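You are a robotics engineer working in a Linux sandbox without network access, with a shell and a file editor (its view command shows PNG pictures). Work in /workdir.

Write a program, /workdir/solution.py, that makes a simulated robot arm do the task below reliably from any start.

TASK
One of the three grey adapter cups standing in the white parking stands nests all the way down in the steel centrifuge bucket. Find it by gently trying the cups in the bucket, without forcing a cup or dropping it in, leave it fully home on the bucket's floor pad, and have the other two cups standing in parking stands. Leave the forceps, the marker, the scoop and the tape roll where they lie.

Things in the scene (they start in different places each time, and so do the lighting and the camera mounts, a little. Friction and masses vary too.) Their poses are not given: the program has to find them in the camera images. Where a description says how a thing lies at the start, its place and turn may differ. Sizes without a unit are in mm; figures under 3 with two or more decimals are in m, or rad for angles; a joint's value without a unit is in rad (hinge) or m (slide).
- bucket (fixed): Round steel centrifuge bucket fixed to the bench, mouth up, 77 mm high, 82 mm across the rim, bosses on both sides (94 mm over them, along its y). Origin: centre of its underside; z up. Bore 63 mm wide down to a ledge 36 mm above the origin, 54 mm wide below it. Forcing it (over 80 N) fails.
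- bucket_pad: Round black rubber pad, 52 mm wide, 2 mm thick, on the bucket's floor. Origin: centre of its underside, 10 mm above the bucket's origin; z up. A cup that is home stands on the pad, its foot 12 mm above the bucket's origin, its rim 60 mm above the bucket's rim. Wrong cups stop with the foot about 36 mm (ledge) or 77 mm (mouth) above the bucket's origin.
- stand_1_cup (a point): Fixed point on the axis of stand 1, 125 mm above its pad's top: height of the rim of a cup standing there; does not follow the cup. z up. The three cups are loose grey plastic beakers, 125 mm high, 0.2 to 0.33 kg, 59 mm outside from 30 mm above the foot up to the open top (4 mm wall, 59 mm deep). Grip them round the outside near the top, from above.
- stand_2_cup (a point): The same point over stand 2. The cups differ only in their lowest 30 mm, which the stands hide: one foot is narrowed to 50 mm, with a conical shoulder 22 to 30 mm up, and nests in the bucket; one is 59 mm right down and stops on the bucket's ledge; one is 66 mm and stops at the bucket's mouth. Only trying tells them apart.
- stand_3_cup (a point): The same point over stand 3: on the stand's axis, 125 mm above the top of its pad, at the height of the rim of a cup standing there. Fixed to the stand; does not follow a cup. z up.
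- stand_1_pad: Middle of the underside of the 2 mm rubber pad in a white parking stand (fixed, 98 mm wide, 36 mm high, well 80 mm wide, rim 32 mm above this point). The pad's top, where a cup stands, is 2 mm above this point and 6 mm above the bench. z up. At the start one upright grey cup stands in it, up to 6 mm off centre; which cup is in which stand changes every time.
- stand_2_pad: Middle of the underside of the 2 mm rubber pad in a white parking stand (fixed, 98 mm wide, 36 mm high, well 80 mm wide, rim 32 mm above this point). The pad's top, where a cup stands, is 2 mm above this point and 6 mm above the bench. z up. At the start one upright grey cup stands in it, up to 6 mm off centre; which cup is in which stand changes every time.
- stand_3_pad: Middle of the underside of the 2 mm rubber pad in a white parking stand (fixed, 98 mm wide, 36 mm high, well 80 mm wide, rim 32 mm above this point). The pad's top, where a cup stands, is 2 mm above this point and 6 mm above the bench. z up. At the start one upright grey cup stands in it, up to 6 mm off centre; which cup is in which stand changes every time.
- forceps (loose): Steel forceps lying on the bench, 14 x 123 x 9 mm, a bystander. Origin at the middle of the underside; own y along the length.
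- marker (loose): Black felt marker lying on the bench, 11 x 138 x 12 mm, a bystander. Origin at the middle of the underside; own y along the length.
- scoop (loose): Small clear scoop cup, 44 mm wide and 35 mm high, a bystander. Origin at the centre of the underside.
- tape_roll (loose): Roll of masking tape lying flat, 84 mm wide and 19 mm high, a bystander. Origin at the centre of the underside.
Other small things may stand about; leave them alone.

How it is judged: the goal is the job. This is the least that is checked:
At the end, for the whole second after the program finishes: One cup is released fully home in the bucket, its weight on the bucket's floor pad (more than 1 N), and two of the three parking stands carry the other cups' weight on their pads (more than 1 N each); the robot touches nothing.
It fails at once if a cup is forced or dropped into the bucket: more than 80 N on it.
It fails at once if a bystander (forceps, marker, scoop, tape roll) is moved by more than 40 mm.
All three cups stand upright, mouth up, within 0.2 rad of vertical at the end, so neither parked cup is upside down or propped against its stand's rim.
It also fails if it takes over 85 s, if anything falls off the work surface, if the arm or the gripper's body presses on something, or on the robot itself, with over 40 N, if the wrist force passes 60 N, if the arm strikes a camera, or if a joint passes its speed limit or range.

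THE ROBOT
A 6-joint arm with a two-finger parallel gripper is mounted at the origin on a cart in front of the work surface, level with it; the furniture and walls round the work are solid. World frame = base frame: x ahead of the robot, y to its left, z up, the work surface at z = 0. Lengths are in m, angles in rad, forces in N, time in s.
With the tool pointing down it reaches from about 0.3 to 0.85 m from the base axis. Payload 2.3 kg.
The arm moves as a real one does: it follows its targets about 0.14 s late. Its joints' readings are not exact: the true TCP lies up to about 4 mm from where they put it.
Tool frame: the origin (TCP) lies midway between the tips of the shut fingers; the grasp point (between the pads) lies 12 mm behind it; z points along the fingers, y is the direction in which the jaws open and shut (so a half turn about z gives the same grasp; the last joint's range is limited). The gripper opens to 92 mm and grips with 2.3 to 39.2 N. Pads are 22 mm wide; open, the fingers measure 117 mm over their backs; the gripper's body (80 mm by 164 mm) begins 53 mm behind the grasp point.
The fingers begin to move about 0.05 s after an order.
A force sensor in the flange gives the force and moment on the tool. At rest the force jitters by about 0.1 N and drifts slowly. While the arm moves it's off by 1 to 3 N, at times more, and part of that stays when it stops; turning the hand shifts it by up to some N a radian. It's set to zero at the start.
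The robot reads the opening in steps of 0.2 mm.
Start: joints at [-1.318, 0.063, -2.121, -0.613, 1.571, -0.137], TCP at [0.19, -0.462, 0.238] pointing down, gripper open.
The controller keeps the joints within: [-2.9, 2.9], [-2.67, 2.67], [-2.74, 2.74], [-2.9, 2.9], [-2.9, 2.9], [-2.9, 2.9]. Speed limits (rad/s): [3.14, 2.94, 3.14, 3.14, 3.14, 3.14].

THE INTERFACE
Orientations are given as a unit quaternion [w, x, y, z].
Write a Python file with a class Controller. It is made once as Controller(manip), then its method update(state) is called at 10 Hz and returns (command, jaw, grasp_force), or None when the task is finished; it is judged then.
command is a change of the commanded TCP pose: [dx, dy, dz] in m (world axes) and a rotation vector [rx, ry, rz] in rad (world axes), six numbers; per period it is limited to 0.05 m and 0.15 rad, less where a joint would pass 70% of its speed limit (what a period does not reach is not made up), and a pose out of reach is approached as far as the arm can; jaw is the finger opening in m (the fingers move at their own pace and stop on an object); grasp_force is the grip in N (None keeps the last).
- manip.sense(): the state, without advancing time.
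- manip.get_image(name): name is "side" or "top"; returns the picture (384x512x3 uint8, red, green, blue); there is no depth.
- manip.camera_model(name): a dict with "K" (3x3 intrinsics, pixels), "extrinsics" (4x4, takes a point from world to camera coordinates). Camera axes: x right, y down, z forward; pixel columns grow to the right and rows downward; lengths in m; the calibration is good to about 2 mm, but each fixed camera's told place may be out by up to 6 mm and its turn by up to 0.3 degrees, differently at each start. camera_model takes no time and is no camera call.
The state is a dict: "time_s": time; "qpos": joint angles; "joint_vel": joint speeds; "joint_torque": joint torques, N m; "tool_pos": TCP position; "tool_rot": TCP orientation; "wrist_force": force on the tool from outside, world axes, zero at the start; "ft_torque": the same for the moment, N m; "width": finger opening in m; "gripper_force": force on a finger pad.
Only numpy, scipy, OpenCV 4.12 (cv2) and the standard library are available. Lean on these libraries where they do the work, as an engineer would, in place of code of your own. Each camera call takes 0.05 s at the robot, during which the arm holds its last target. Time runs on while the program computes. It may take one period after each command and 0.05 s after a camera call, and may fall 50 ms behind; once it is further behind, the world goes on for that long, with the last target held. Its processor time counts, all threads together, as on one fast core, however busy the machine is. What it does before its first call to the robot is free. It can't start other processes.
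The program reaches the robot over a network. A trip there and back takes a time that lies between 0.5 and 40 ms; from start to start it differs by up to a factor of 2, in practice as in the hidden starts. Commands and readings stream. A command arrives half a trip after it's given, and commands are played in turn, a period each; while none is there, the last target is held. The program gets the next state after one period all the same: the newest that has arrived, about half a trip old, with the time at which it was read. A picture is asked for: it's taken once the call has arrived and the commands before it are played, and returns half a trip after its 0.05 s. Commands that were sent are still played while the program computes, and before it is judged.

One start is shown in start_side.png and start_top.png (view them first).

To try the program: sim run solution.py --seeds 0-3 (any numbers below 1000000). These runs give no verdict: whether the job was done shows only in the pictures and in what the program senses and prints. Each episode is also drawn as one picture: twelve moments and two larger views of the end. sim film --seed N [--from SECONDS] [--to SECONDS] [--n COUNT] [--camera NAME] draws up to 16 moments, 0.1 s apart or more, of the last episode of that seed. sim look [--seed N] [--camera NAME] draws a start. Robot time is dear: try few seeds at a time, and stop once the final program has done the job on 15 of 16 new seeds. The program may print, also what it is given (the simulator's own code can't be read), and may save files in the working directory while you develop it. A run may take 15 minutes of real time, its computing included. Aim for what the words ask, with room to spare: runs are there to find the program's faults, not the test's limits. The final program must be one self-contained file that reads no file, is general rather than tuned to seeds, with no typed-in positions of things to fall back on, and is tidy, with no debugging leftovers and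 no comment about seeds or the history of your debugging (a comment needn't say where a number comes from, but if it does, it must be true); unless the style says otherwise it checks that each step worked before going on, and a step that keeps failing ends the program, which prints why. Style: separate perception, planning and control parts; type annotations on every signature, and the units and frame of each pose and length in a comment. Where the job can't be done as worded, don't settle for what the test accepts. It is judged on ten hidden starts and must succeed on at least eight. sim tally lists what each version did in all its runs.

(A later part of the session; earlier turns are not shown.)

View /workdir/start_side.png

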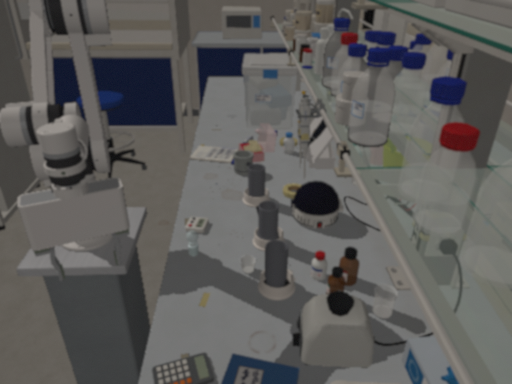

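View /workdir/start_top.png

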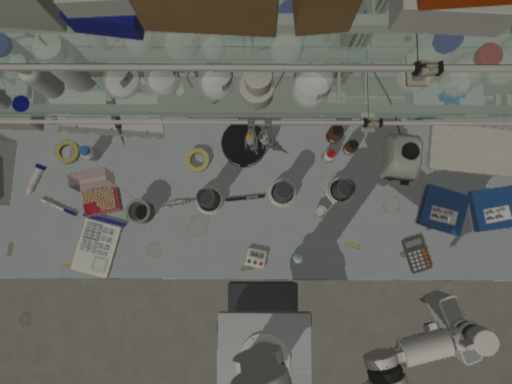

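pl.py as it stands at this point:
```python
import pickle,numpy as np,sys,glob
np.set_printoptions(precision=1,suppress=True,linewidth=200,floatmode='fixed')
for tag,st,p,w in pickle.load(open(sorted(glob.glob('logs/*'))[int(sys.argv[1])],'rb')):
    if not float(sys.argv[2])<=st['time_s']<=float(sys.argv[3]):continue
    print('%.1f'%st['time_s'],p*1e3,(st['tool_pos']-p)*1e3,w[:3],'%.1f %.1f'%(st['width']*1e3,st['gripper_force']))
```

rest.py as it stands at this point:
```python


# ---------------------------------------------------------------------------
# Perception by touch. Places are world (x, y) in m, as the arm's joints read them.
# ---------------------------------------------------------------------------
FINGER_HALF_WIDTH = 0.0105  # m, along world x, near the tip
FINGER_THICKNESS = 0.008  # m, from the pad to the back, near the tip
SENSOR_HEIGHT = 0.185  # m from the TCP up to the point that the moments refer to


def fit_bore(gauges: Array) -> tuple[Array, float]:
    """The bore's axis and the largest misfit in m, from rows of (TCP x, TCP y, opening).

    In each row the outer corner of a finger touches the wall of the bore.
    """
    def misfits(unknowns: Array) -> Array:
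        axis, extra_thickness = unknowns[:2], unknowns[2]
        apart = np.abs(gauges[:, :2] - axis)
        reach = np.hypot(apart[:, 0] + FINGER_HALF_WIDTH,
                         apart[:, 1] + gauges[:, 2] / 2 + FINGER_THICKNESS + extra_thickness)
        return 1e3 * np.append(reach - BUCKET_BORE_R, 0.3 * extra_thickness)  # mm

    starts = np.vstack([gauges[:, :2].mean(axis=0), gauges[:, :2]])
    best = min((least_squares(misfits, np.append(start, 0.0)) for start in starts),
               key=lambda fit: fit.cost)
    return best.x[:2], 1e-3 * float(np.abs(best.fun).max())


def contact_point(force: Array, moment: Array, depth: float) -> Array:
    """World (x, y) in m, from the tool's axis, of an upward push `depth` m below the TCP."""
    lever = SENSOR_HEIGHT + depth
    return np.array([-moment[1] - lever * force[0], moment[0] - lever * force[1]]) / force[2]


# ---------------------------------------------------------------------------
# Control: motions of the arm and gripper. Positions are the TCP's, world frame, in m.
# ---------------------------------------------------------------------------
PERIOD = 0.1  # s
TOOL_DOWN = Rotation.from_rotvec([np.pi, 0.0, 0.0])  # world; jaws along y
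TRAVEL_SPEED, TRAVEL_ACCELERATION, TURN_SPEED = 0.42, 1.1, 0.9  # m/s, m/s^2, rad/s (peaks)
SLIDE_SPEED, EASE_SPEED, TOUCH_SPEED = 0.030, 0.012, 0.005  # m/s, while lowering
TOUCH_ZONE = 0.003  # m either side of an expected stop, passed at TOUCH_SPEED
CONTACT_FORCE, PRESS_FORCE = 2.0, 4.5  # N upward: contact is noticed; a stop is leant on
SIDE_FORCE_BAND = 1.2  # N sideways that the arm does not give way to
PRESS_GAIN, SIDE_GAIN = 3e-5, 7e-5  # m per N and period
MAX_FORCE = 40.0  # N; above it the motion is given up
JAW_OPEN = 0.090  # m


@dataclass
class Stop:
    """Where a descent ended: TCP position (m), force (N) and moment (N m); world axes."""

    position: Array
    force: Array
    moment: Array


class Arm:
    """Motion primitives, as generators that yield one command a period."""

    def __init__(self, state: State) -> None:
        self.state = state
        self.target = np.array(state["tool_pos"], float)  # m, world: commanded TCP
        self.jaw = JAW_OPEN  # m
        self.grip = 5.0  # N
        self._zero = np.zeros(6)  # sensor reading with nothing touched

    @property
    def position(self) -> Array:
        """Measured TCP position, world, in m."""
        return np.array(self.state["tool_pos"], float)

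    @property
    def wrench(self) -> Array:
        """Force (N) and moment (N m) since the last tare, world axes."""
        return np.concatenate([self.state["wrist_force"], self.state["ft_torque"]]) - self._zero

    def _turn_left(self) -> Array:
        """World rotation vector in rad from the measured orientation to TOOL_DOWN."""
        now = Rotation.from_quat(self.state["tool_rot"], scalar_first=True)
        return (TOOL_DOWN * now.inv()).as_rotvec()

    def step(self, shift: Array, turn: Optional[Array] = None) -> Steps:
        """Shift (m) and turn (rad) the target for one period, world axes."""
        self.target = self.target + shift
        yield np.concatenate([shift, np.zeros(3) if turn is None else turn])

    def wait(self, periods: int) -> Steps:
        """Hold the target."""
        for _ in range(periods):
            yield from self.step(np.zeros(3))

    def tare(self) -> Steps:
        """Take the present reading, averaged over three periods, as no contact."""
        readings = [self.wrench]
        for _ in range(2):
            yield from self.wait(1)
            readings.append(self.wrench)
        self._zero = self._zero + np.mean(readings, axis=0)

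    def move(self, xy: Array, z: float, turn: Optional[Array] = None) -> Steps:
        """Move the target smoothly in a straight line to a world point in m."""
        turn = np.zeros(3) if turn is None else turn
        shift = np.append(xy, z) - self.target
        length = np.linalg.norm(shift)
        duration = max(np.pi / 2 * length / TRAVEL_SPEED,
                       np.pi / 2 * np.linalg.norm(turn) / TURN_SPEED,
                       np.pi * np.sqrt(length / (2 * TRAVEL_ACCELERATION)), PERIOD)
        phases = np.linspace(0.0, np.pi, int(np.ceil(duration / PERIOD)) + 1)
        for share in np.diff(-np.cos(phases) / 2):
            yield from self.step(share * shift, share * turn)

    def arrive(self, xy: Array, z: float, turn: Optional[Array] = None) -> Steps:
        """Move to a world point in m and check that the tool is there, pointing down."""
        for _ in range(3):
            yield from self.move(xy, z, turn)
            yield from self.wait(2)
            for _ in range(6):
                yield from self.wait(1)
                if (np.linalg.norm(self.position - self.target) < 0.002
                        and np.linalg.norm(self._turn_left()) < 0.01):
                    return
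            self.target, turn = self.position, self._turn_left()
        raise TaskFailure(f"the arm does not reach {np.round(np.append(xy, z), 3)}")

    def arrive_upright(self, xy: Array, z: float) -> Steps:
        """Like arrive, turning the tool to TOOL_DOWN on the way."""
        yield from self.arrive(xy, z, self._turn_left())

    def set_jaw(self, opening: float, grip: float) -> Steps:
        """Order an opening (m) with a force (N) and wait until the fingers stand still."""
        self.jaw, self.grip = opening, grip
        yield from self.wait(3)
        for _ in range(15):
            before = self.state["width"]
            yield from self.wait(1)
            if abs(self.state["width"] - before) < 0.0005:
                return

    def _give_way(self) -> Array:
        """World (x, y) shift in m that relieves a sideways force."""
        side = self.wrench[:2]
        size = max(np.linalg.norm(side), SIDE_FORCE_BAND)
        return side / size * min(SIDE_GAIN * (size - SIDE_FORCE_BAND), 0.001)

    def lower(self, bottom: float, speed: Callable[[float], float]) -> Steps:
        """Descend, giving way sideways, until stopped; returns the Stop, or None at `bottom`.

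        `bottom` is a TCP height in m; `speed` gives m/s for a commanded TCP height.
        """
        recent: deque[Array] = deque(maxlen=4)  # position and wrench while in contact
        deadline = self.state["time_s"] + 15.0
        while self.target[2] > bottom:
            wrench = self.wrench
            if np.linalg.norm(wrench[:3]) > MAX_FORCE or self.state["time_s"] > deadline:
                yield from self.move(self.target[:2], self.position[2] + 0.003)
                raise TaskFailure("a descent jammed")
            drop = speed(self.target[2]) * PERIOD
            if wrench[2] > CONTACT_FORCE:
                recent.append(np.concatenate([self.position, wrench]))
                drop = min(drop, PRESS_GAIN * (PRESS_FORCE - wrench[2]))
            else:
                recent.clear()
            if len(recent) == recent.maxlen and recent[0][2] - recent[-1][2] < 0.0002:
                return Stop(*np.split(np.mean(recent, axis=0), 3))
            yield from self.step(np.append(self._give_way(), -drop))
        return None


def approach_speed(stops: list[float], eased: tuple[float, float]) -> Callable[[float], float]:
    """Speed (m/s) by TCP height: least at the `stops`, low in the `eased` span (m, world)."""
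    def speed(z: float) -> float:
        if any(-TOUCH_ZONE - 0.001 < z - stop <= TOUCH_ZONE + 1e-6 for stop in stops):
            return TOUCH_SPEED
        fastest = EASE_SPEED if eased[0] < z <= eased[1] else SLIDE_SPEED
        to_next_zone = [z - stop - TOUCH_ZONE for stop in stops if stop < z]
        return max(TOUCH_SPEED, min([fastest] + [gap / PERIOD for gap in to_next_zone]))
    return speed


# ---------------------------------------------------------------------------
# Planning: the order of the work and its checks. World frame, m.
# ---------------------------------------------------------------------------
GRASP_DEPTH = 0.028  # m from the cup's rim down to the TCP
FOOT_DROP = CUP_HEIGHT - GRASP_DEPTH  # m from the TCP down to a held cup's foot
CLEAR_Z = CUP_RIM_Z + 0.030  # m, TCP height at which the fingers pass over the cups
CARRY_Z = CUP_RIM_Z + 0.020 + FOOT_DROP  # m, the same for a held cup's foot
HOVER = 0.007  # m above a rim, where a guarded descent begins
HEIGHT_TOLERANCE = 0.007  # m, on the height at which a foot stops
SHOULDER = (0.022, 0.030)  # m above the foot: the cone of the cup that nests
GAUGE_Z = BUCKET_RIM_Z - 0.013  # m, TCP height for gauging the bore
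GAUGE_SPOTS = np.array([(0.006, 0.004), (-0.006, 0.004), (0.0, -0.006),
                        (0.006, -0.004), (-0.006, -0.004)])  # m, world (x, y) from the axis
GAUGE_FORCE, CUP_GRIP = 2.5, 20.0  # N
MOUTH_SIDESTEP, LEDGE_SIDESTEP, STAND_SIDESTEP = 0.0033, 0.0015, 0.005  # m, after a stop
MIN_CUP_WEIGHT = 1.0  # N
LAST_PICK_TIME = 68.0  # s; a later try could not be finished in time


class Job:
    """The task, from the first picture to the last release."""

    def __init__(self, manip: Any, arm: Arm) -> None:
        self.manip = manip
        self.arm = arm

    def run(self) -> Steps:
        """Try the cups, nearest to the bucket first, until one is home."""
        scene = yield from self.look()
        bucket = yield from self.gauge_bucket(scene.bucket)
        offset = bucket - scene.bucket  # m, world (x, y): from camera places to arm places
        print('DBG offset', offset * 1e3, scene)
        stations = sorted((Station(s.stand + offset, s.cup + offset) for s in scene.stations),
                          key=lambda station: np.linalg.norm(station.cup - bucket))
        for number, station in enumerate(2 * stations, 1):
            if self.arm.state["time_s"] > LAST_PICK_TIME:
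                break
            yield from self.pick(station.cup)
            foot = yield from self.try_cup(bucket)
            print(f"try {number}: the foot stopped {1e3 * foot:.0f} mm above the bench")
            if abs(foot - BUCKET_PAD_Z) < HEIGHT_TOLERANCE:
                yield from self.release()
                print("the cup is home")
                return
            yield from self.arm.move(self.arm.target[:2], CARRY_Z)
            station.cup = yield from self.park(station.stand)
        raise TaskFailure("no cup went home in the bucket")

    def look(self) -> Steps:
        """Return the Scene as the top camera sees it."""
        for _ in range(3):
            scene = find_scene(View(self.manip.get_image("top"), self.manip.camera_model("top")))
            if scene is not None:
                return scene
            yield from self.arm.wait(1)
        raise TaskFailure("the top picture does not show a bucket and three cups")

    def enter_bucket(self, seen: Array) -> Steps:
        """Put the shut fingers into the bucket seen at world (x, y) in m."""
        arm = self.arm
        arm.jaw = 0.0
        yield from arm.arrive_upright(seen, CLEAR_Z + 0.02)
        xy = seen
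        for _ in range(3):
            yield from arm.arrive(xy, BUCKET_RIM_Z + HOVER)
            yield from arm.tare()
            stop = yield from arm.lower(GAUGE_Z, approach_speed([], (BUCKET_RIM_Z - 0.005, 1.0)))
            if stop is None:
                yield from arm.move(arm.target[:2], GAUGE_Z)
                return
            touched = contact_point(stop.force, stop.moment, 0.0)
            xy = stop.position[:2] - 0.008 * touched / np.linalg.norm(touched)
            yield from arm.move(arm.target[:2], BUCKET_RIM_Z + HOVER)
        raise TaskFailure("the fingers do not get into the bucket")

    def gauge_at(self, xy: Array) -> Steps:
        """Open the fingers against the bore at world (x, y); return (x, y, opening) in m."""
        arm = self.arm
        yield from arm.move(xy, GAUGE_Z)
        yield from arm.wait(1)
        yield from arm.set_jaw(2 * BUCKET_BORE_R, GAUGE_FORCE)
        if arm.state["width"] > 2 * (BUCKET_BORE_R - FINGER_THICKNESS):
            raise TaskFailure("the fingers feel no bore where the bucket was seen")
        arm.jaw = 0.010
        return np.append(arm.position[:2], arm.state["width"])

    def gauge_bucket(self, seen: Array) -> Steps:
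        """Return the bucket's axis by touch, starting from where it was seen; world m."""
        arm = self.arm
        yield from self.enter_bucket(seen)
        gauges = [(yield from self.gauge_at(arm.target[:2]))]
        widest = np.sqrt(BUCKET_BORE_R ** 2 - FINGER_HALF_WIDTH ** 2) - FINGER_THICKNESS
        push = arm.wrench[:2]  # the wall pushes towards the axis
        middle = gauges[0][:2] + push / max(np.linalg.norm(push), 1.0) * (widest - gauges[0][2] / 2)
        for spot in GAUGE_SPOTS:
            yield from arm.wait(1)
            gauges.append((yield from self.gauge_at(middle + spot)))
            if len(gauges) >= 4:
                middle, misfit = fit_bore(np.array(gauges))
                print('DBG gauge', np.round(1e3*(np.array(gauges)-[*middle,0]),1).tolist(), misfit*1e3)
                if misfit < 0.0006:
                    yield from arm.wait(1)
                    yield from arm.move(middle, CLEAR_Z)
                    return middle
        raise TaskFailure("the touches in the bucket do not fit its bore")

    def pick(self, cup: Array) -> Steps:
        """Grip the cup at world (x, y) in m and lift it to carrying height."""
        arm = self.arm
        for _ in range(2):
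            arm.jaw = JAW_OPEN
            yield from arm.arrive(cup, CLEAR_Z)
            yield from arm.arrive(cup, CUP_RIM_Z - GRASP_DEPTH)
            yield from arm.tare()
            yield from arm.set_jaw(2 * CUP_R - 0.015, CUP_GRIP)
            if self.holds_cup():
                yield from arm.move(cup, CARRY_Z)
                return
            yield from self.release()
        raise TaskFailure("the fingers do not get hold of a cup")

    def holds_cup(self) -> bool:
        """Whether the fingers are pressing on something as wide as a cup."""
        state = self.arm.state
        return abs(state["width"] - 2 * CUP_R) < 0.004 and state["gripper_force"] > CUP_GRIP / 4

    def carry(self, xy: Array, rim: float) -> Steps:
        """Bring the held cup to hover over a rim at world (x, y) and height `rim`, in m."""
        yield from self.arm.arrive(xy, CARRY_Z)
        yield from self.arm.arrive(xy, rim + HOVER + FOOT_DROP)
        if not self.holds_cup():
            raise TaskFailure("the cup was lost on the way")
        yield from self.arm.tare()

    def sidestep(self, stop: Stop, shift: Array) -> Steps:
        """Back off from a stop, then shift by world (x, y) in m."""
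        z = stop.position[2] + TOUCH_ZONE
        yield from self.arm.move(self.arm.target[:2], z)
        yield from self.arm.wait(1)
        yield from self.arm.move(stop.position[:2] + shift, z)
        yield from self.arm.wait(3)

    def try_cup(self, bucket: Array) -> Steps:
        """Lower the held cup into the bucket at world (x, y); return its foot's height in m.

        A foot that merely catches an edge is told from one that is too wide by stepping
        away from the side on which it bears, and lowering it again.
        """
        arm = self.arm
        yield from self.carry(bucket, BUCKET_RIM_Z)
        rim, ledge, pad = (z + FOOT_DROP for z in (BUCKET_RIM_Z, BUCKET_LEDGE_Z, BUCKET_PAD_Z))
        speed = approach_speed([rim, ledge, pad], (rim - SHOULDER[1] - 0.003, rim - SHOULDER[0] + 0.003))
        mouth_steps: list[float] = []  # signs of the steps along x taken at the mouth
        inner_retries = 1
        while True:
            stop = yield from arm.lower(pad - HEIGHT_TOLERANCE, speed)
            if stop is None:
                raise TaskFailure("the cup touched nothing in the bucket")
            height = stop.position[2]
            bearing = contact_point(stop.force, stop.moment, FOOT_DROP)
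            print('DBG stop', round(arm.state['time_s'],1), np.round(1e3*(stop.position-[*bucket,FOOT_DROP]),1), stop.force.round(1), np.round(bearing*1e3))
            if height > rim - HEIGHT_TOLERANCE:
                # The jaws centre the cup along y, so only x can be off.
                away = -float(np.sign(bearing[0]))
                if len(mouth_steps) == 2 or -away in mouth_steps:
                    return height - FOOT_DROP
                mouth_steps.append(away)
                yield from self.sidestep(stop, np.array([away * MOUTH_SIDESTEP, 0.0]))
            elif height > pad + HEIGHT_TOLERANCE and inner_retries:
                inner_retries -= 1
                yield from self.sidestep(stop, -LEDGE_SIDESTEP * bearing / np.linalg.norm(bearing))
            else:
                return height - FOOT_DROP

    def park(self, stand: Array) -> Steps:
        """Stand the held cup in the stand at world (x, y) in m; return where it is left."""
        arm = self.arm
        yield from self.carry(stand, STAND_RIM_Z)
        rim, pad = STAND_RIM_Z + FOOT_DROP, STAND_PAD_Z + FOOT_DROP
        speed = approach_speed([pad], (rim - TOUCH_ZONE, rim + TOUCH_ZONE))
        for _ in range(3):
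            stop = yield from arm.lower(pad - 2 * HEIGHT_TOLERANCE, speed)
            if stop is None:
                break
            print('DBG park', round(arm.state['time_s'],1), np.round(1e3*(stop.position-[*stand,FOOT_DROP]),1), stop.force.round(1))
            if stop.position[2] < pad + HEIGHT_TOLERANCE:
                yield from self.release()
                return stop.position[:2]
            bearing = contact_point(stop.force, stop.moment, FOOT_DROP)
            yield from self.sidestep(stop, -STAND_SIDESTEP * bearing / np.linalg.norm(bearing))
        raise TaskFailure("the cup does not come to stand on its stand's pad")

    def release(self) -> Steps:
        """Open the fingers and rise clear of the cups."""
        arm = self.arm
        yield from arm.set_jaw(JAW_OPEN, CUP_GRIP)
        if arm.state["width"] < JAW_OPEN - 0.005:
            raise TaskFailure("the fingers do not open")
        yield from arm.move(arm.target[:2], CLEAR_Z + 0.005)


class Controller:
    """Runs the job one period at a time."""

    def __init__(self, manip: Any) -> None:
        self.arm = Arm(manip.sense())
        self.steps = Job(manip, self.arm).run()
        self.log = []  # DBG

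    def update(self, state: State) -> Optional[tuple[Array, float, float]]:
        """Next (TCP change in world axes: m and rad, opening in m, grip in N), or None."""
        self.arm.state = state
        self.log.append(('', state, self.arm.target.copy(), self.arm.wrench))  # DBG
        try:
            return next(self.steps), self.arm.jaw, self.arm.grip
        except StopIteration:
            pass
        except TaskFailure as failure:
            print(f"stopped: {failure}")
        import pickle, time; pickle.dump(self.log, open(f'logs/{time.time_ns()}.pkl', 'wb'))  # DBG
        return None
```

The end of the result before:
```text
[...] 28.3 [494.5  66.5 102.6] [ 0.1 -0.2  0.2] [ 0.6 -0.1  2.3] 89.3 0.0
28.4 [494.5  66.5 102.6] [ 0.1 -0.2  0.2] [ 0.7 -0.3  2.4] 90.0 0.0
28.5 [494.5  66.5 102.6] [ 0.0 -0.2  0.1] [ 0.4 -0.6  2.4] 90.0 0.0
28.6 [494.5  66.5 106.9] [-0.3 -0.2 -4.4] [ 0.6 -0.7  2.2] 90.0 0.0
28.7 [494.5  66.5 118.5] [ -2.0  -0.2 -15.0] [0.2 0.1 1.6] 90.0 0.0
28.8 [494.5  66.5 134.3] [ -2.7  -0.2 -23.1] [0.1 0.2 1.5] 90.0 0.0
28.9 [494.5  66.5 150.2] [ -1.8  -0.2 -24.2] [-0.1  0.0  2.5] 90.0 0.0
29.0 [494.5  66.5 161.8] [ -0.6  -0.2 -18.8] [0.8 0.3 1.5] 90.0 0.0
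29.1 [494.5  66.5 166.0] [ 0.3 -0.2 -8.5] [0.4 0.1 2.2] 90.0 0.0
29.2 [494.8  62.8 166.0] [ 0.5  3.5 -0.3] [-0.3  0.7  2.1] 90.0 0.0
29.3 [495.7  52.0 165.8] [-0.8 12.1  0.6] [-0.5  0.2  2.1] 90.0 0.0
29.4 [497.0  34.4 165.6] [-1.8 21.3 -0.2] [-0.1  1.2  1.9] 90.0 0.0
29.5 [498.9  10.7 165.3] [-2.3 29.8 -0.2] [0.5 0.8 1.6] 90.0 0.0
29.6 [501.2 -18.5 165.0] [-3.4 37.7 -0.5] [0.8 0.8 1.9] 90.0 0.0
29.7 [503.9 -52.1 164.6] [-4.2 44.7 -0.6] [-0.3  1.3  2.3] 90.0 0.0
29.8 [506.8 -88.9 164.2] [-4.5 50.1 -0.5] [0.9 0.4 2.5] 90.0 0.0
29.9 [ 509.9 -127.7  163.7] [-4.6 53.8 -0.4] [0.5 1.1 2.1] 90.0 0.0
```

```bash
cd /workdir; python3 - <<'E'
s=open('rest.py').read()
def rep(a,b):
    global s
    assert s.count(a)==1,a
    s=s.replace(a,b)
rep("CONTACT_FORCE, PRESS_FORCE = 2.0, 4.5  # N upward: contact is noticed; a stop is leant on",
"CONTACT_FORCE, STOP_FORCE, PRESS_FORCE = 2.5, 4.5, 6.5  # N upward: noticed, counted, aimed at\nDRIFT_RATE = 0.1  # share of a small upward force that is put down to sensor drift each period")
rep('''            if wrench[2] > CONTACT_FORCE:
                recent.append(np.concatenate([self.position, wrench]))
                drop = min(drop, PRESS_GAIN * (PRESS_FORCE - wrench[2]))
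            else:
                recent.clear()
''','''            if wrench[2] > CONTACT_FORCE:
                drop = min(drop, PRESS_GAIN * (PRESS_FORCE - wrench[2]))
            else:
                self._zero[2] += DRIFT_RATE * wrench[2]
            if wrench[2] > STOP_FORCE:
                recent.append(np.concatenate([self.position, wrench]))
            else:
                recent.clear()
''')
rep("PRESS_GAIN, SIDE_GAIN = 3e-5","PRESS_GAIN, SIDE_GAIN = 4e-5")
rep("MIN_CUP_WEIGHT = 1.0  # N\n","")
rep('''        yield from self.arm.move(stop.position[:2] + shift, z)
        yield from self.arm.wait(3)
''','''        yield from self.arm.move(stop.position[:2] + shift, z)
        yield from self.arm.wait(2)
''')
rep("        inner_retries = 1\n","        retries = {True: 1, False: 3}  # left inside the bore, by whether the foot is at the ledge\n")
rep('''            elif height > pad + HEIGHT_TOLERANCE and inner_retries:
                inner_retries -= 1
''','''            elif height > pad + HEIGHT_TOLERANCE and retries[at_ledge]:
                retries[at_ledge] -= 1
''')
rep("            bearing = contact_point(stop.force, stop.moment, FOOT_DROP)\n            print('DBG stop'","            at_ledge = bool(abs(height - ledge) < HEIGHT_TOLERANCE)\n            bearing = contact_point(stop.force, stop.moment, FOOT_DROP)\n            print('DBG stop'")
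rep('''                    yield from arm.wait(1)
                    yield from arm.move(middle, CLEAR_Z)''','''                    yield from arm.wait(2)
                    yield from arm.move(middle, CLEAR_Z)''')
rep("print('DBG offset', offset * 1e3, scene)","print('DBG offset', (offset * 1e3).round(1), scene.bucket.round(2), [s.cup.round(2) for s in scene.stations])")
open('rest.py','w').write(s)
E
cat perc.py rest.py > dev.py
sim run dev.py --seeds 2-5
sed 's/yield from self.pick(station.cup)/yield from self.pick(station.cup + [0.005, 0.003])/; s/self.gauge_bucket(scene.bucket)/self.gauge_bucket(scene.bucket + [-0.008, 0.008])/' dev.py > stress.py; sim run stress.py --seeds 1
sed 's/yield from self.pick(station.cup)/yield from self.pick(station.cup + [-0.008, -0.004])/; s/self.gauge_bucket(scene.bucket)/self.gauge_bucket(scene.bucket + [0.015, 0.008])/' dev.py > stress.py; sim run stress.py --seeds 0
```

```text
seed 2: ran (43.09 s, 0.53 s of it while the program computed)
  peaks (forces smoothed over 0.04 s; joint_speed as a share of its limit): {'wrist_N': 12.5, 'joint_speed': 0.41}
  printed:
    DBG gauge [[6.6, 2.9, 30.4], [10.3, 0.6, 30.5], [-1.7, 0.4, 41.3], [4.0, -8.7, 22.6]] 0.23912898572450714
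    DBG offset [-6.6 -3.5] [0.44 0.35] [array([ 0.49, -0.34]), array([ 0.51, -0.01]), array([0.41, 0.22])]
    DBG stop 18.4 [ 0.7  0.2 76.7] [-1.  -0.3  7.6] [ -1. -38.]
    DBG stop 20.4 [ 4.6  0.4 76.7] [-1.5 -0.1  6.9] [ 19. -47.]
    try 1: the foot stopped 77 mm above the bench
    DBG park 25.8 [ 0.9 -0.1  6.5] [-3.7 -2.2 11.1]
    DBG stop 40.6 [ 1.  -0.4 12.2] [-0.5 -3.9  8.1] [-5. -1.]
    try 2: the foot stopped 12 mm above the bench
    the cup is home
seed 3: ran (25.28 s, 0.42 s of it while the program computed)
  peaks (forces smoothed over 0.04 s; joint_speed as a share of its limit): {'wrist_N': 8.27, 'joint_speed': 0.25}
  printed:
    DBG gauge [[2.3, -7.7, 26.2], [5.3, 3.5, 31.4], [-6.6, 3.7, 29.5], [-0.4, -5.2, 32.5]] 0.0433692294336957
    DBG offset [-2.2  8.1] [ 0.53 -0.39] [array([ 0.55, -0.16]), array([0.53, 0.1 ]), array([0.36, 0.34])]
    DBG stop 22.8 [ 0.6 -0.5 12.3] [-1.6  3.   7.9] [28.  6.]
    try 1: the foot stopped 12 mm above the bench
    the cup is home
seed 4: ran (70.71 s, 0.44 s of it while the program computed)
  peaks (forces smoothed over 0.04 s; joint_speed as a share of its limit): {'wrist_N': 9.67, 'joint_speed': 0.29}
  printed:
    DBG gauge [[-6.4, 1.5, 33.9], [1.3, 0.3, 42.0], [-10.8, 0.2, 30.7], [-4.5, -8.9, 21.7]] 0.23041696753601376
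    DBG offset [ 6.2 -2. ] [ 0.54 -0.33] [array([ 0.5 , -0.07]), array([0.49, 0.36]), array([0.51, 0.14])]
    DBG stop 17.8 [ 0.7 -0.6 76.4] [1.5 1.  6.7] [-53. -16.]
    DBG stop 23.1 [ 4.9 -1.3 35.8] [-1.6  2.1  8.8] [  4. -34.]
    DBG stop 25.0 [ 5.5 -0.5 35.9] [-3.3  2.8  9.4] [ 22. -26.]
    try 1: the foot stopped 36 mm above the bench
    DBG park 30.9 [ 0.8 -0.2  6.6] [-1.7  2.6  7.8]
    DBG stop 40.6 [ 0.7 -0.5 76.9] [-0.1  1.2  7.3] [-17.   8.]
    DBG stop 42.6 [ 4.7 -1.2 76.9] [-0.8  0.5  7.9] [-1. 19.]
    DBG stop 44.6 [ 8.7 -1.8 76.9] [-0.7  0.9  7. ] [-6.  6.]
    try 2: the foot stopped 77 mm above the bench
    DBG park 51.0 [ 0.8 -0.1  6.7] [-2.4 -0.1  7.5]
    DBG stop 63.6 [ 1.6 -0.6 47.3] [2.1 2.4 9.9] [-27. -12.]
    DBG stop 68.2 [ 3.7 -0.1 12.6] [-1.1  3.   7.6] [-6. -1.]
    try 3: the foot stopped 13 mm above the bench
    the cup is home
seed 5: ran (46.14 s, 0.47 s of it while the program computed)
  peaks (forces smoothed over 0.04 s; joint_speed as a share of its limit): {'wrist_N': 9.88, 'joint_speed': 0.26}
  printed:
    DBG gauge [[-0.0, -0.3, 42.5], [6.3, 2.7, 31.5], [-5.9, 2.6, 32.4], [0.5, -6.3, 30.2]] 0.03589146963130355
    DBG offset [0.  0.1] [ 0.46 -0.21] [array([0.48, 0.25]), array([0.55, 0.11]), array([ 0.47, -0.44])]
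    DBG stop 20.7 [ 0.7 -0.6 37.3] [-4.   1.8 10.7] [30. -0.]
    DBG stop 22.4 [ 0.1 -1.2 37.3] [-0.9  1.4  8. ] [  5. -25.]
    try 1: the foot stopped 37 mm above the bench
    DBG park 28.3 [ 0.6 -0.3  6.7] [-2.2  3.4  8.8]
    DBG stop 43.6 [ 0.9 -0.5 13. ] [-0.7  3.5  8.7] [-1. -3.]
    try 2: the foot stopped 13 mm above the bench
    the cup is home
seed 2 drawn, picture: /workdir/pics/film_23_2.png
seed 3 drawn, picture: /workdir/pics/film_23_3.png
seed 4 drawn, picture: /workdir/pics/film_23_4.png
seed 5 drawn, picture: /workdir/pics/film_23_5.png
4 run
seed 1: ran (45.86 s, 0.49 s of it while the program computed)
  peaks (forces smoothed over 0.04 s; joint_speed as a share of its limit): {'wrist_N': 9.18, 'joint_speed': 0.29}
  printed:
    DBG gauge [[-10.1, 13.9, 3.7], [2.6, -0.3, 40.7], [-9.3, -0.4, 32.2], [-3.2, -10.7, 19.3]] 0.03893464040122946
    DBG offset [ 2.  -6.5] [ 0.51 -0.12] [array([0.44, 0.32]), array([ 0.53, -0.35]), array([0.49, 0.07])]
    DBG stop 17.6 [ 0.9 -0.3 76.7] [1.1 1.3 6.8] [-35.  19.]
    DBG stop 19.6 [ 5.1 -0.5 75.9] [1.3 0.9 6.7] [-53.  11.]
    DBG stop 21.6 [ 9.2 -0.8 76.5] [-1.2  0.6  7.9] [-1. 22.]
    try 1: the foot stopped 77 mm above the bench
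    DBG park 27.1 [ 0.8 -0.2  6.5] [-0.9 -1.2  7.6]
    DBG stop 38.9 [ 1.8 -0.2 47.8] [3.9 0.9 9.3] [-53.  -2.]
    DBG stop 43.4 [ 4.1 -0.4 13.2] [-1.4  1.1  8.1] [18. 17.]
    try 2: the foot stopped 13 mm above the bench
    the cup is home
seed 1 drawn, picture: /workdir/pics/film_24_1.png
1 run
seed 0: ran (7.44 s, 0.27 s of it while the program computed)
  peaks (forces smoothed over 0.04 s; joint_speed as a share of its limit): {'wrist_N': 39.68, 'joint_speed': 0.48}
  printed:
    stopped: a descent jammed
seed 0 drawn, picture: /workdir/pics/film_25_0.png
1 run
```

```bash
cd /workdir; python3 pl.py -1 5.2 8
```

View /workdir/pics/film_23_4.png

```text
5.2 [339.9 320.0  79.2] [-0.0 -0.2  1.9] [ 0.2 -0.3  0.6] 0.5 0.0
5.3 [339.9 320.0  78.0] [-0.0 -0.2  1.8] [ 0.3  0.0 -0.0] 0.5 0.0
5.4 [339.9 320.0  76.8] [ 0.0 -0.1  1.9] [ 0.1 -0.1  0.3] 0.5 0.0
5.5 [339.9 320.0  75.6] [ 0.0 -0.1  2.0] [ 0.2 -0.4  0.4] 0.5 0.0
5.6 [339.9 320.0  74.4] [ 0.0 -0.2  2.0] [-0.0  0.3  0.3] 0.5 0.0
5.7 [339.9 320.0  73.2] [ 0.0 -0.2  2.0] [ 0.6 -0.4  0.5] 0.5 0.0
5.8 [339.9 320.0  72.0] [0.3 0.0 2.6] [-13.1  -9.9  22.5] 0.5 11.2
5.9 [339.1 319.4  72.6] [1.2 0.7 1.7] [-18.8 -14.5  34.3] 0.5 17.0
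6.0 [339.1 319.4  75.0] [ 1.1  0.6 -0.5] [-12.1  -9.4  26.9] 0.5 13.3
6.1 [339.1 319.4  77.4] [ 0.7  0.4 -2.5] [2.5 1.7 2.3] 0.5 1.1
```

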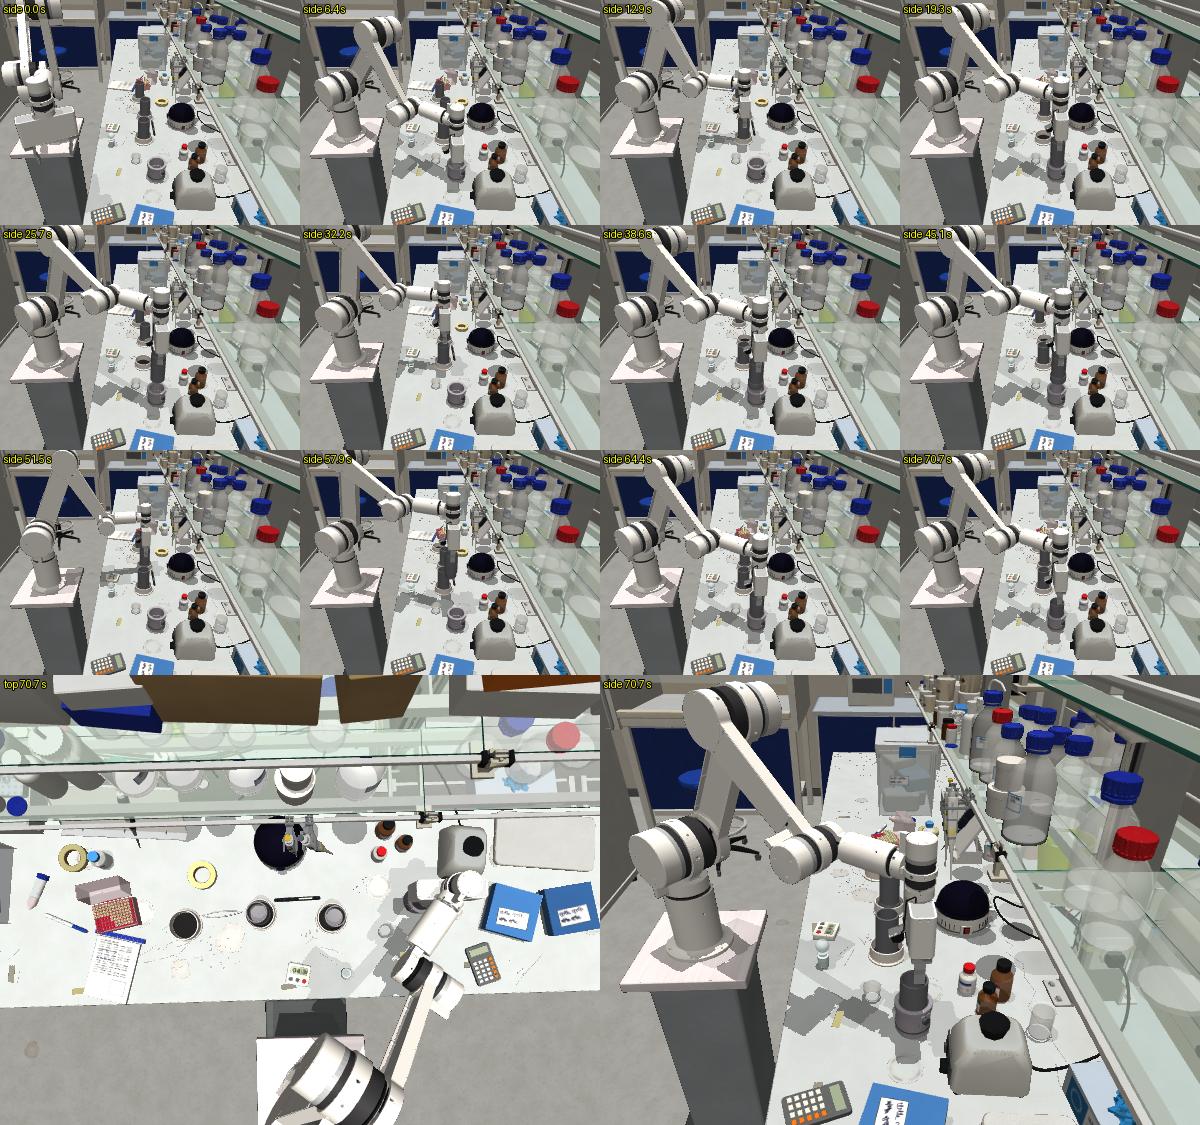

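```bash
cd /workdir; python3 - <<'E'
s=open('rest.py').read()
def rep(a,b):
    global s
    assert s.count(a)==1,a
    s=s.replace(a,b)
rep('''def contact_point(force: Array, moment: Array, depth: float) -> Array:
    """World (x, y) in m, from the tool's axis, of an upward push `depth` m below the TCP."""
    lever = SENSOR_HEIGHT + depth
    return np.array([-moment[1] - lever * force[0], moment[0] - lever * force[1]]) / force[2]
''','''def bearing_side(wrench: Array, depth: float) -> Array:
    """World (x, y) unit vector from the tool's axis to an upward push `depth` m below the TCP.

    `wrench` is the push's force (N) and moment (N m) in world axes.
    """
    force, moment, lever = wrench[:3], wrench[3:], SENSOR_HEIGHT + depth
    side = np.array([-moment[1] - lever * force[0], moment[0] - lever * force[1]])
    return side / max(np.linalg.norm(side), 1e-9)
''')
rep('''    """Where a descent ended: TCP position (m), force (N) and moment (N m); world axes."""

    position: Array
    force: Array
    moment: Array
''','''    """Where a descent ended: TCP position (m); force (N) and moment (N m); world axes."""

    position: Array
    wrench: Array
''')
rep("Stop(*np.split(np.mean(recent, axis=0), 3))","Stop(*np.split(np.mean(recent, axis=0), [3]))")
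rep('''        """Take the present reading, averaged over three periods, as no contact."""''','''        """Take the reading over three periods as no contact; return it (N, N m, world)."""''')
rep('''        self._zero = self._zero + np.mean(readings, axis=0)
''','''        drift = np.mean(readings, axis=0)
        self._zero = self._zero + drift
        return drift
''')
rep('''            yield from self.step(np.append(self._give_way(), -drop))
        return None
''','''            yield from self.step(np.append(self._give_way(), -drop))
        return None

    def back_off(self, stop: Stop, depth: float) -> Steps:
        """Rise off a stop `depth` m below the TCP; return its side, a world unit (x, y)."""
        yield from self.move(self.target[:2], stop.position[2] + BACK_OFF)
        yield from self.wait(2)
        drift = yield from self.tare()
        print('DBG back', drift[:3].round(1), bearing_side(stop.wrench - drift, depth).round(2))
        return bearing_side(stop.wrench - drift, depth)

    def sidestep(self, shift: Array) -> Steps:
        """Shift level by world (x, y) in m."""
        yield from self.move(self.target[:2] + shift, self.target[2])
''')
rep("JAW_OPEN = 0.090  # m\n","BACK_OFF = 0.002  # m risen after a stop\nJAW_OPEN = 0.090  # m\n")
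rep("TURN_SPEED = 0.42, 1.1","TURN_SPEED = 0.47, 1.1")
rep("MAX_FORCE = 40.0","MAX_FORCE = 45.0")
a=s.index("        xy = seen\n");b=s.index('        raise TaskFailure("the fingers do not get into')
s=s[:a]+'''        yield from arm.arrive(seen, BUCKET_RIM_Z + HOVER)
        yield from arm.tare()
        speed = approach_speed([BUCKET_RIM_Z - 0.001], (GAUGE_Z, BUCKET_RIM_Z))
        for _ in range(4):
            stop = yield from arm.lower(GAUGE_Z, speed)
            if stop is None:
                return
            side = yield from arm.back_off(stop, 0.0)
            yield from arm.sidestep(-FINGER_SIDESTEP * side)
'''+s[b:]
a=s.index("    def sidestep(self, stop");b=s.index("    def try_cup")
s=s[:a]+s[b:]
a=s.index("        speed = approach_speed([rim, ledge");b=s.index("    def park(")
s=s[:a]+'''        cone = (rim - SHOULDER[1] - TOUCH_ZONE, rim - SHOULDER[0] + TOUCH_ZONE)
        speed = approach_speed([rim, ledge, pad], cone)
        retries = {"mouth": 2, "bore": 3, "ledge": 1, "pad": 0}
        last_x_side = 0.0
        while True:
            stop = yield from arm.lower(pad - HEIGHT_TOLERANCE, speed)
            if stop is None:
                raise TaskFailure("the cup touched nothing in the bucket")
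            foot = stop.position[2] - FOOT_DROP
            print('DBG stop', round(arm.state['time_s'],1), np.round(1e3*(stop.position-[*bucket,FOOT_DROP]),1), stop.wrench[:3].round(1))
            place = stop_place(foot)
            if retries[place] == 0:
                return foot
            retries[place] -= 1
            side = yield from arm.back_off(stop, FOOT_DROP)
            if place != "mouth":
                yield from arm.sidestep(-BORE_SIDESTEP * side)
            elif side[0] * last_x_side < 0:  # it has borne on both sides: too wide
                return foot
            else:  # the jaws centre the cup along y, so only x can be off
                last_x_side = np.sign(side[0])
                yield from arm.sidestep(np.array([-MOUTH_SIDESTEP * last_x_side, 0.0]))

'''+s[b:]
rep('''            bearing = contact_point(stop.force, stop.moment, FOOT_DROP)
            yield from self.sidestep(stop, -STAND_SIDESTEP * bearing / np.linalg.norm(bearing))
''','''            side = yield from arm.back_off(stop, FOOT_DROP)
            yield from arm.sidestep(-STAND_SIDESTEP * side)
''')
rep("stop.force.round(1))","stop.wrench[:3].round(1))")
rep("MOUTH_SIDESTEP, LEDGE_SIDESTEP, STAND_SIDESTEP = 0.0033, 0.0015, 0.005  # m, after a stop","FINGER_SIDESTEP, STAND_SIDESTEP = 0.007, 0.005  # m, away from an edge that was met\nMOUTH_SIDESTEP, BORE_SIDESTEP = 0.0032, 0.0015  # m, the same for a cup in the bucket")
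rep('''class Job:''','''def stop_place(foot: float) -> str:
    """Name the part of the bucket that stops a foot at this world height in m."""
    for name, z in (("mouth", BUCKET_RIM_Z), ("ledge", BUCKET_LEDGE_Z), ("pad", BUCKET_PAD_Z)):
        if abs(foot - z) < HEIGHT_TOLERANCE:
            return name
    return "bore"


class Job:''')
rep('''the foot stopped {1e3 * foot:.0f} mm above the bench")
            if abs(foot - BUCKET_PAD_Z) < HEIGHT_TOLERANCE:''','''the foot stopped at the {stop_place(foot)}, {1e3 * foot:.0f} mm up")
            if stop_place(foot) == "pad":''')
open('rest.py','w').write(s)
E
cat perc.py rest.py > dev.py
sed 's/yield from self.pick(station.cup)/yield from self.pick(station.cup + [-0.008, -0.004])/; s/self.gauge_bucket(scene.bucket)/self.gauge_bucket(scene.bucket + [0.015, 0.008])/' dev.py > stress.py; sim run stress.py --seeds 0
sed 's/yield from self.pick(station.cup)/yield from self.pick(station.cup + [0.006, 0.004])/; s/self.park(station.stand)/self.park(station.stand + [0.003, -0.010])/' dev.py > stress.py; sim run stress.py --seeds 2
sim run dev.py --seeds 6-8
```

```text
seed 0: ran (30.07 s, 0.29 s of it while the program computed)
  peaks (forces smoothed over 0.04 s; joint_speed as a share of its limit): {'wrist_N': 21.99, 'joint_speed': 0.53}
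  printed:
    DBG back [ 0.3  0.2 -0.2] [0.46 0.89]
    DBG gauge [[16.0, 2.5, 13.4], [15.6, -6.6, 6.3], [3.9, -7.1, 25.9], [6.2, -15.0, 8.1]] 0.19538510267583936
    DBG offset [-5.4 -2.6] [0.32 0.31] [array([ 0.5 , -0.36]), array([ 0.42, -0.12]), array([ 0.54, -0.  ])]
    DBG stop 27.6 [-3.1 -3.6 13.1] [-2.3 -2.   8.6]
    try 1: the foot stopped at the pad, 13 mm up
    the cup is home
seed 0 drawn, picture: /workdir/pics/film_26_0.png
1 run
seed 2: ran (49.92 s, 0.35 s of it while the program computed)
  peaks (forces smoothed over 0.04 s; joint_speed as a share of its limit): {'wrist_N': 15.03, 'joint_speed': 0.46}
  printed:
    DBG gauge [[6.4, 2.9, 30.4], [11.3, 0.3, 29.5], [-0.7, -0.1, 42.7], [5.1, -9.1, 20.1]] 0.34182496068119184
    DBG offset [-6.5 -3.5] [0.44 0.35] [array([ 0.49, -0.34]), array([ 0.51, -0.01]), array([0.41, 0.22])]
    DBG stop 18.7 [ 0.7  0.1 76.6] [ 0.6 -0.6  6.3]
    DBG back [0.1 0.6 0.1] [-0.68  0.73]
    DBG stop 20.7 [ 4.4 -0.  76.1] [ 1.2 -2.1  7. ]
    DBG back [ 0.1  0.3 -0.3] [-0.45  0.9 ]
    DBG stop 22.6 [ 7.2 -0.  76. ] [-2.1 -1.8  8.1]
    try 1: the foot stopped at the mouth, 76 mm up
    DBG park 26.5 [ 1.6  0.1 34.8] [-3.1 -2.4 13.5]
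    DBG back [ 0.5 -0.4 -0.2] [ 0.46 -0.89]
    DBG park 28.1 [-0.3  4.3 34.4] [ 1.7 -0.7 11.2]
    DBG back [ 0.7 -0.  -0.3] [-0.36 -0.93]
    DBG park 31.1 [-0.   8.7  6.5] [-1.2 -2.8  7.5]
    DBG stop 42.9 [ 1.7  0.1 47.9] [3.1 0.3 6. ]
    DBG back [ 1.8 -0.  -0.4] [-0.98 -0.18]
    DBG stop 47.4 [ 3.7  0.4 12.7] [-0.  -2.8  7.7]
    try 2: the foot stopped at the pad, 13 mm up
    the cup is home
seed 2 drawn, picture: /workdir/pics/film_27_2.png
1 run
seed 6: ran (26.33 s, 0.37 s of it while the program computed)
  peaks (forces smoothed over 0.04 s; joint_speed as a share of its limit): {'wrist_N': 8.48, 'joint_speed': 0.29}
  printed:
    DBG gauge [[2.9, -3.9, 33.2], [7.5, 4.4, 27.1], [-4.1, 4.2, 31.7], [2.1, -4.6, 32.9]] 0.06165273255204218
    DBG offset [-2.9  4.3] [ 0.55 -0.3 ] [array([0.48, 0.18]), array([ 0.5 , -0.07]), array([0.53, 0.4 ])]
    DBG stop 23.8 [ 0.7 -0.5 11.9] [-1.8  2.9  8.8]
    try 1: the foot stopped at the pad, 12 mm up
    the cup is home
seed 7: ran (64.42 s, 0.44 s of it while the program computed)
  peaks (forces smoothed over 0.04 s; joint_speed as a share of its limit): {'wrist_N': 7.51, 'joint_speed': 0.34}
  printed:
    DBG gauge [[3.7, 0.0, 39.7], [11.5, 4.8, 19.3], [-1.2, 5.1, 31.9], [4.9, -3.9, 30.7]] 0.06313625691590985
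    DBG offset [-3.8 -0.1] [0.57 0.08] [array([ 0.56, -0.17]), array([ 0.49, -0.38]), array([0.54, 0.32])]
    DBG stop 21.9 [ 1.  -0.2 37. ] [-2.  -0.7  7.8]
    DBG back [-0.  -0.  -0.5] [0.79 0.62]
    DBG stop 23.7 [-0.4 -1.2 36.9] [-2.  -0.3  7.3]
    try 1: the foot stopped at the ledge, 37 mm up
    DBG park 29.6 [ 0.7 -0.1  6.8] [-1.8 -2.1  7.7]
    DBG stop 39.1 [ 0.8 -0.2 77.7] [-1.4 -0.6  7.7]
    DBG back [-0.1 -0.2  0.1] [0.65 0.76]
    DBG stop 41.1 [-2.1 -0.2 77.5] [ 0.4 -0.6  8.2]
    DBG back [ 0.2  0.2 -0.3] [-0.35  0.94]
    try 2: the foot stopped at the mouth, 77 mm up
    DBG park 47.4 [ 0.9 -0.3  6.9] [-1.8  1.3  9.1]
    DBG stop 61.9 [ 0.8 -0.2 13. ] [-1.8 -0.3  7.4]
    try 3: the foot stopped at the pad, 13 mm up
    the cup is home
seed 8: ran (45.88 s, 0.42 s of it while the program computed)
  peaks (forces smoothed over 0.04 s; joint_speed as a share of its limit): {'wrist_N': 9.65, 'joint_speed': 0.45}
  printed:
    DBG gauge [[1.7, -0.2, 41.7], [8.7, 3.9, 26.2], [-3.9, 4.1, 31.9], [2.0, -4.9, 32.2]] 0.025535133450237113
    DBG offset [-2.   0.6] [0.45 0.33] [array([ 0.58, -0.33]), array([ 0.56, -0.12]), array([0.45, 0.08])]
    DBG stop 19.3 [ 0.7  0.2 76.6] [-0.9 -0.1  6.7]
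    DBG back [ 0.3  0.2 -0.2] [ 0.98 -0.21]
    DBG stop 21.2 [-2.5  0.1 76.7] [-0.4 -1.2  7.4]
    DBG back [ 0.2 -0.3 -0.3] [ 0.11 -0.99]
    DBG stop 23.1 [-5.7  0.1 76.8] [-0.6 -1.1  7.7]
    try 1: the foot stopped at the mouth, 77 mm up
    DBG park 28.8 [ 1.  -0.1  6.5] [-2.8  1.   9.6]
    DBG stop 43.4 [ 0.9 -0.5 12.8] [-0.8 -2.6  7.7]
    try 2: the foot stopped at the pad, 13 mm up
    the cup is home
seed 6 drawn, picture: /workdir/pics/film_30_6.png
seed 7 drawn, picture: /workdir/pics/film_30_7.png
seed 8 drawn, picture: /workdir/pics/film_30_8.png
3 run
```

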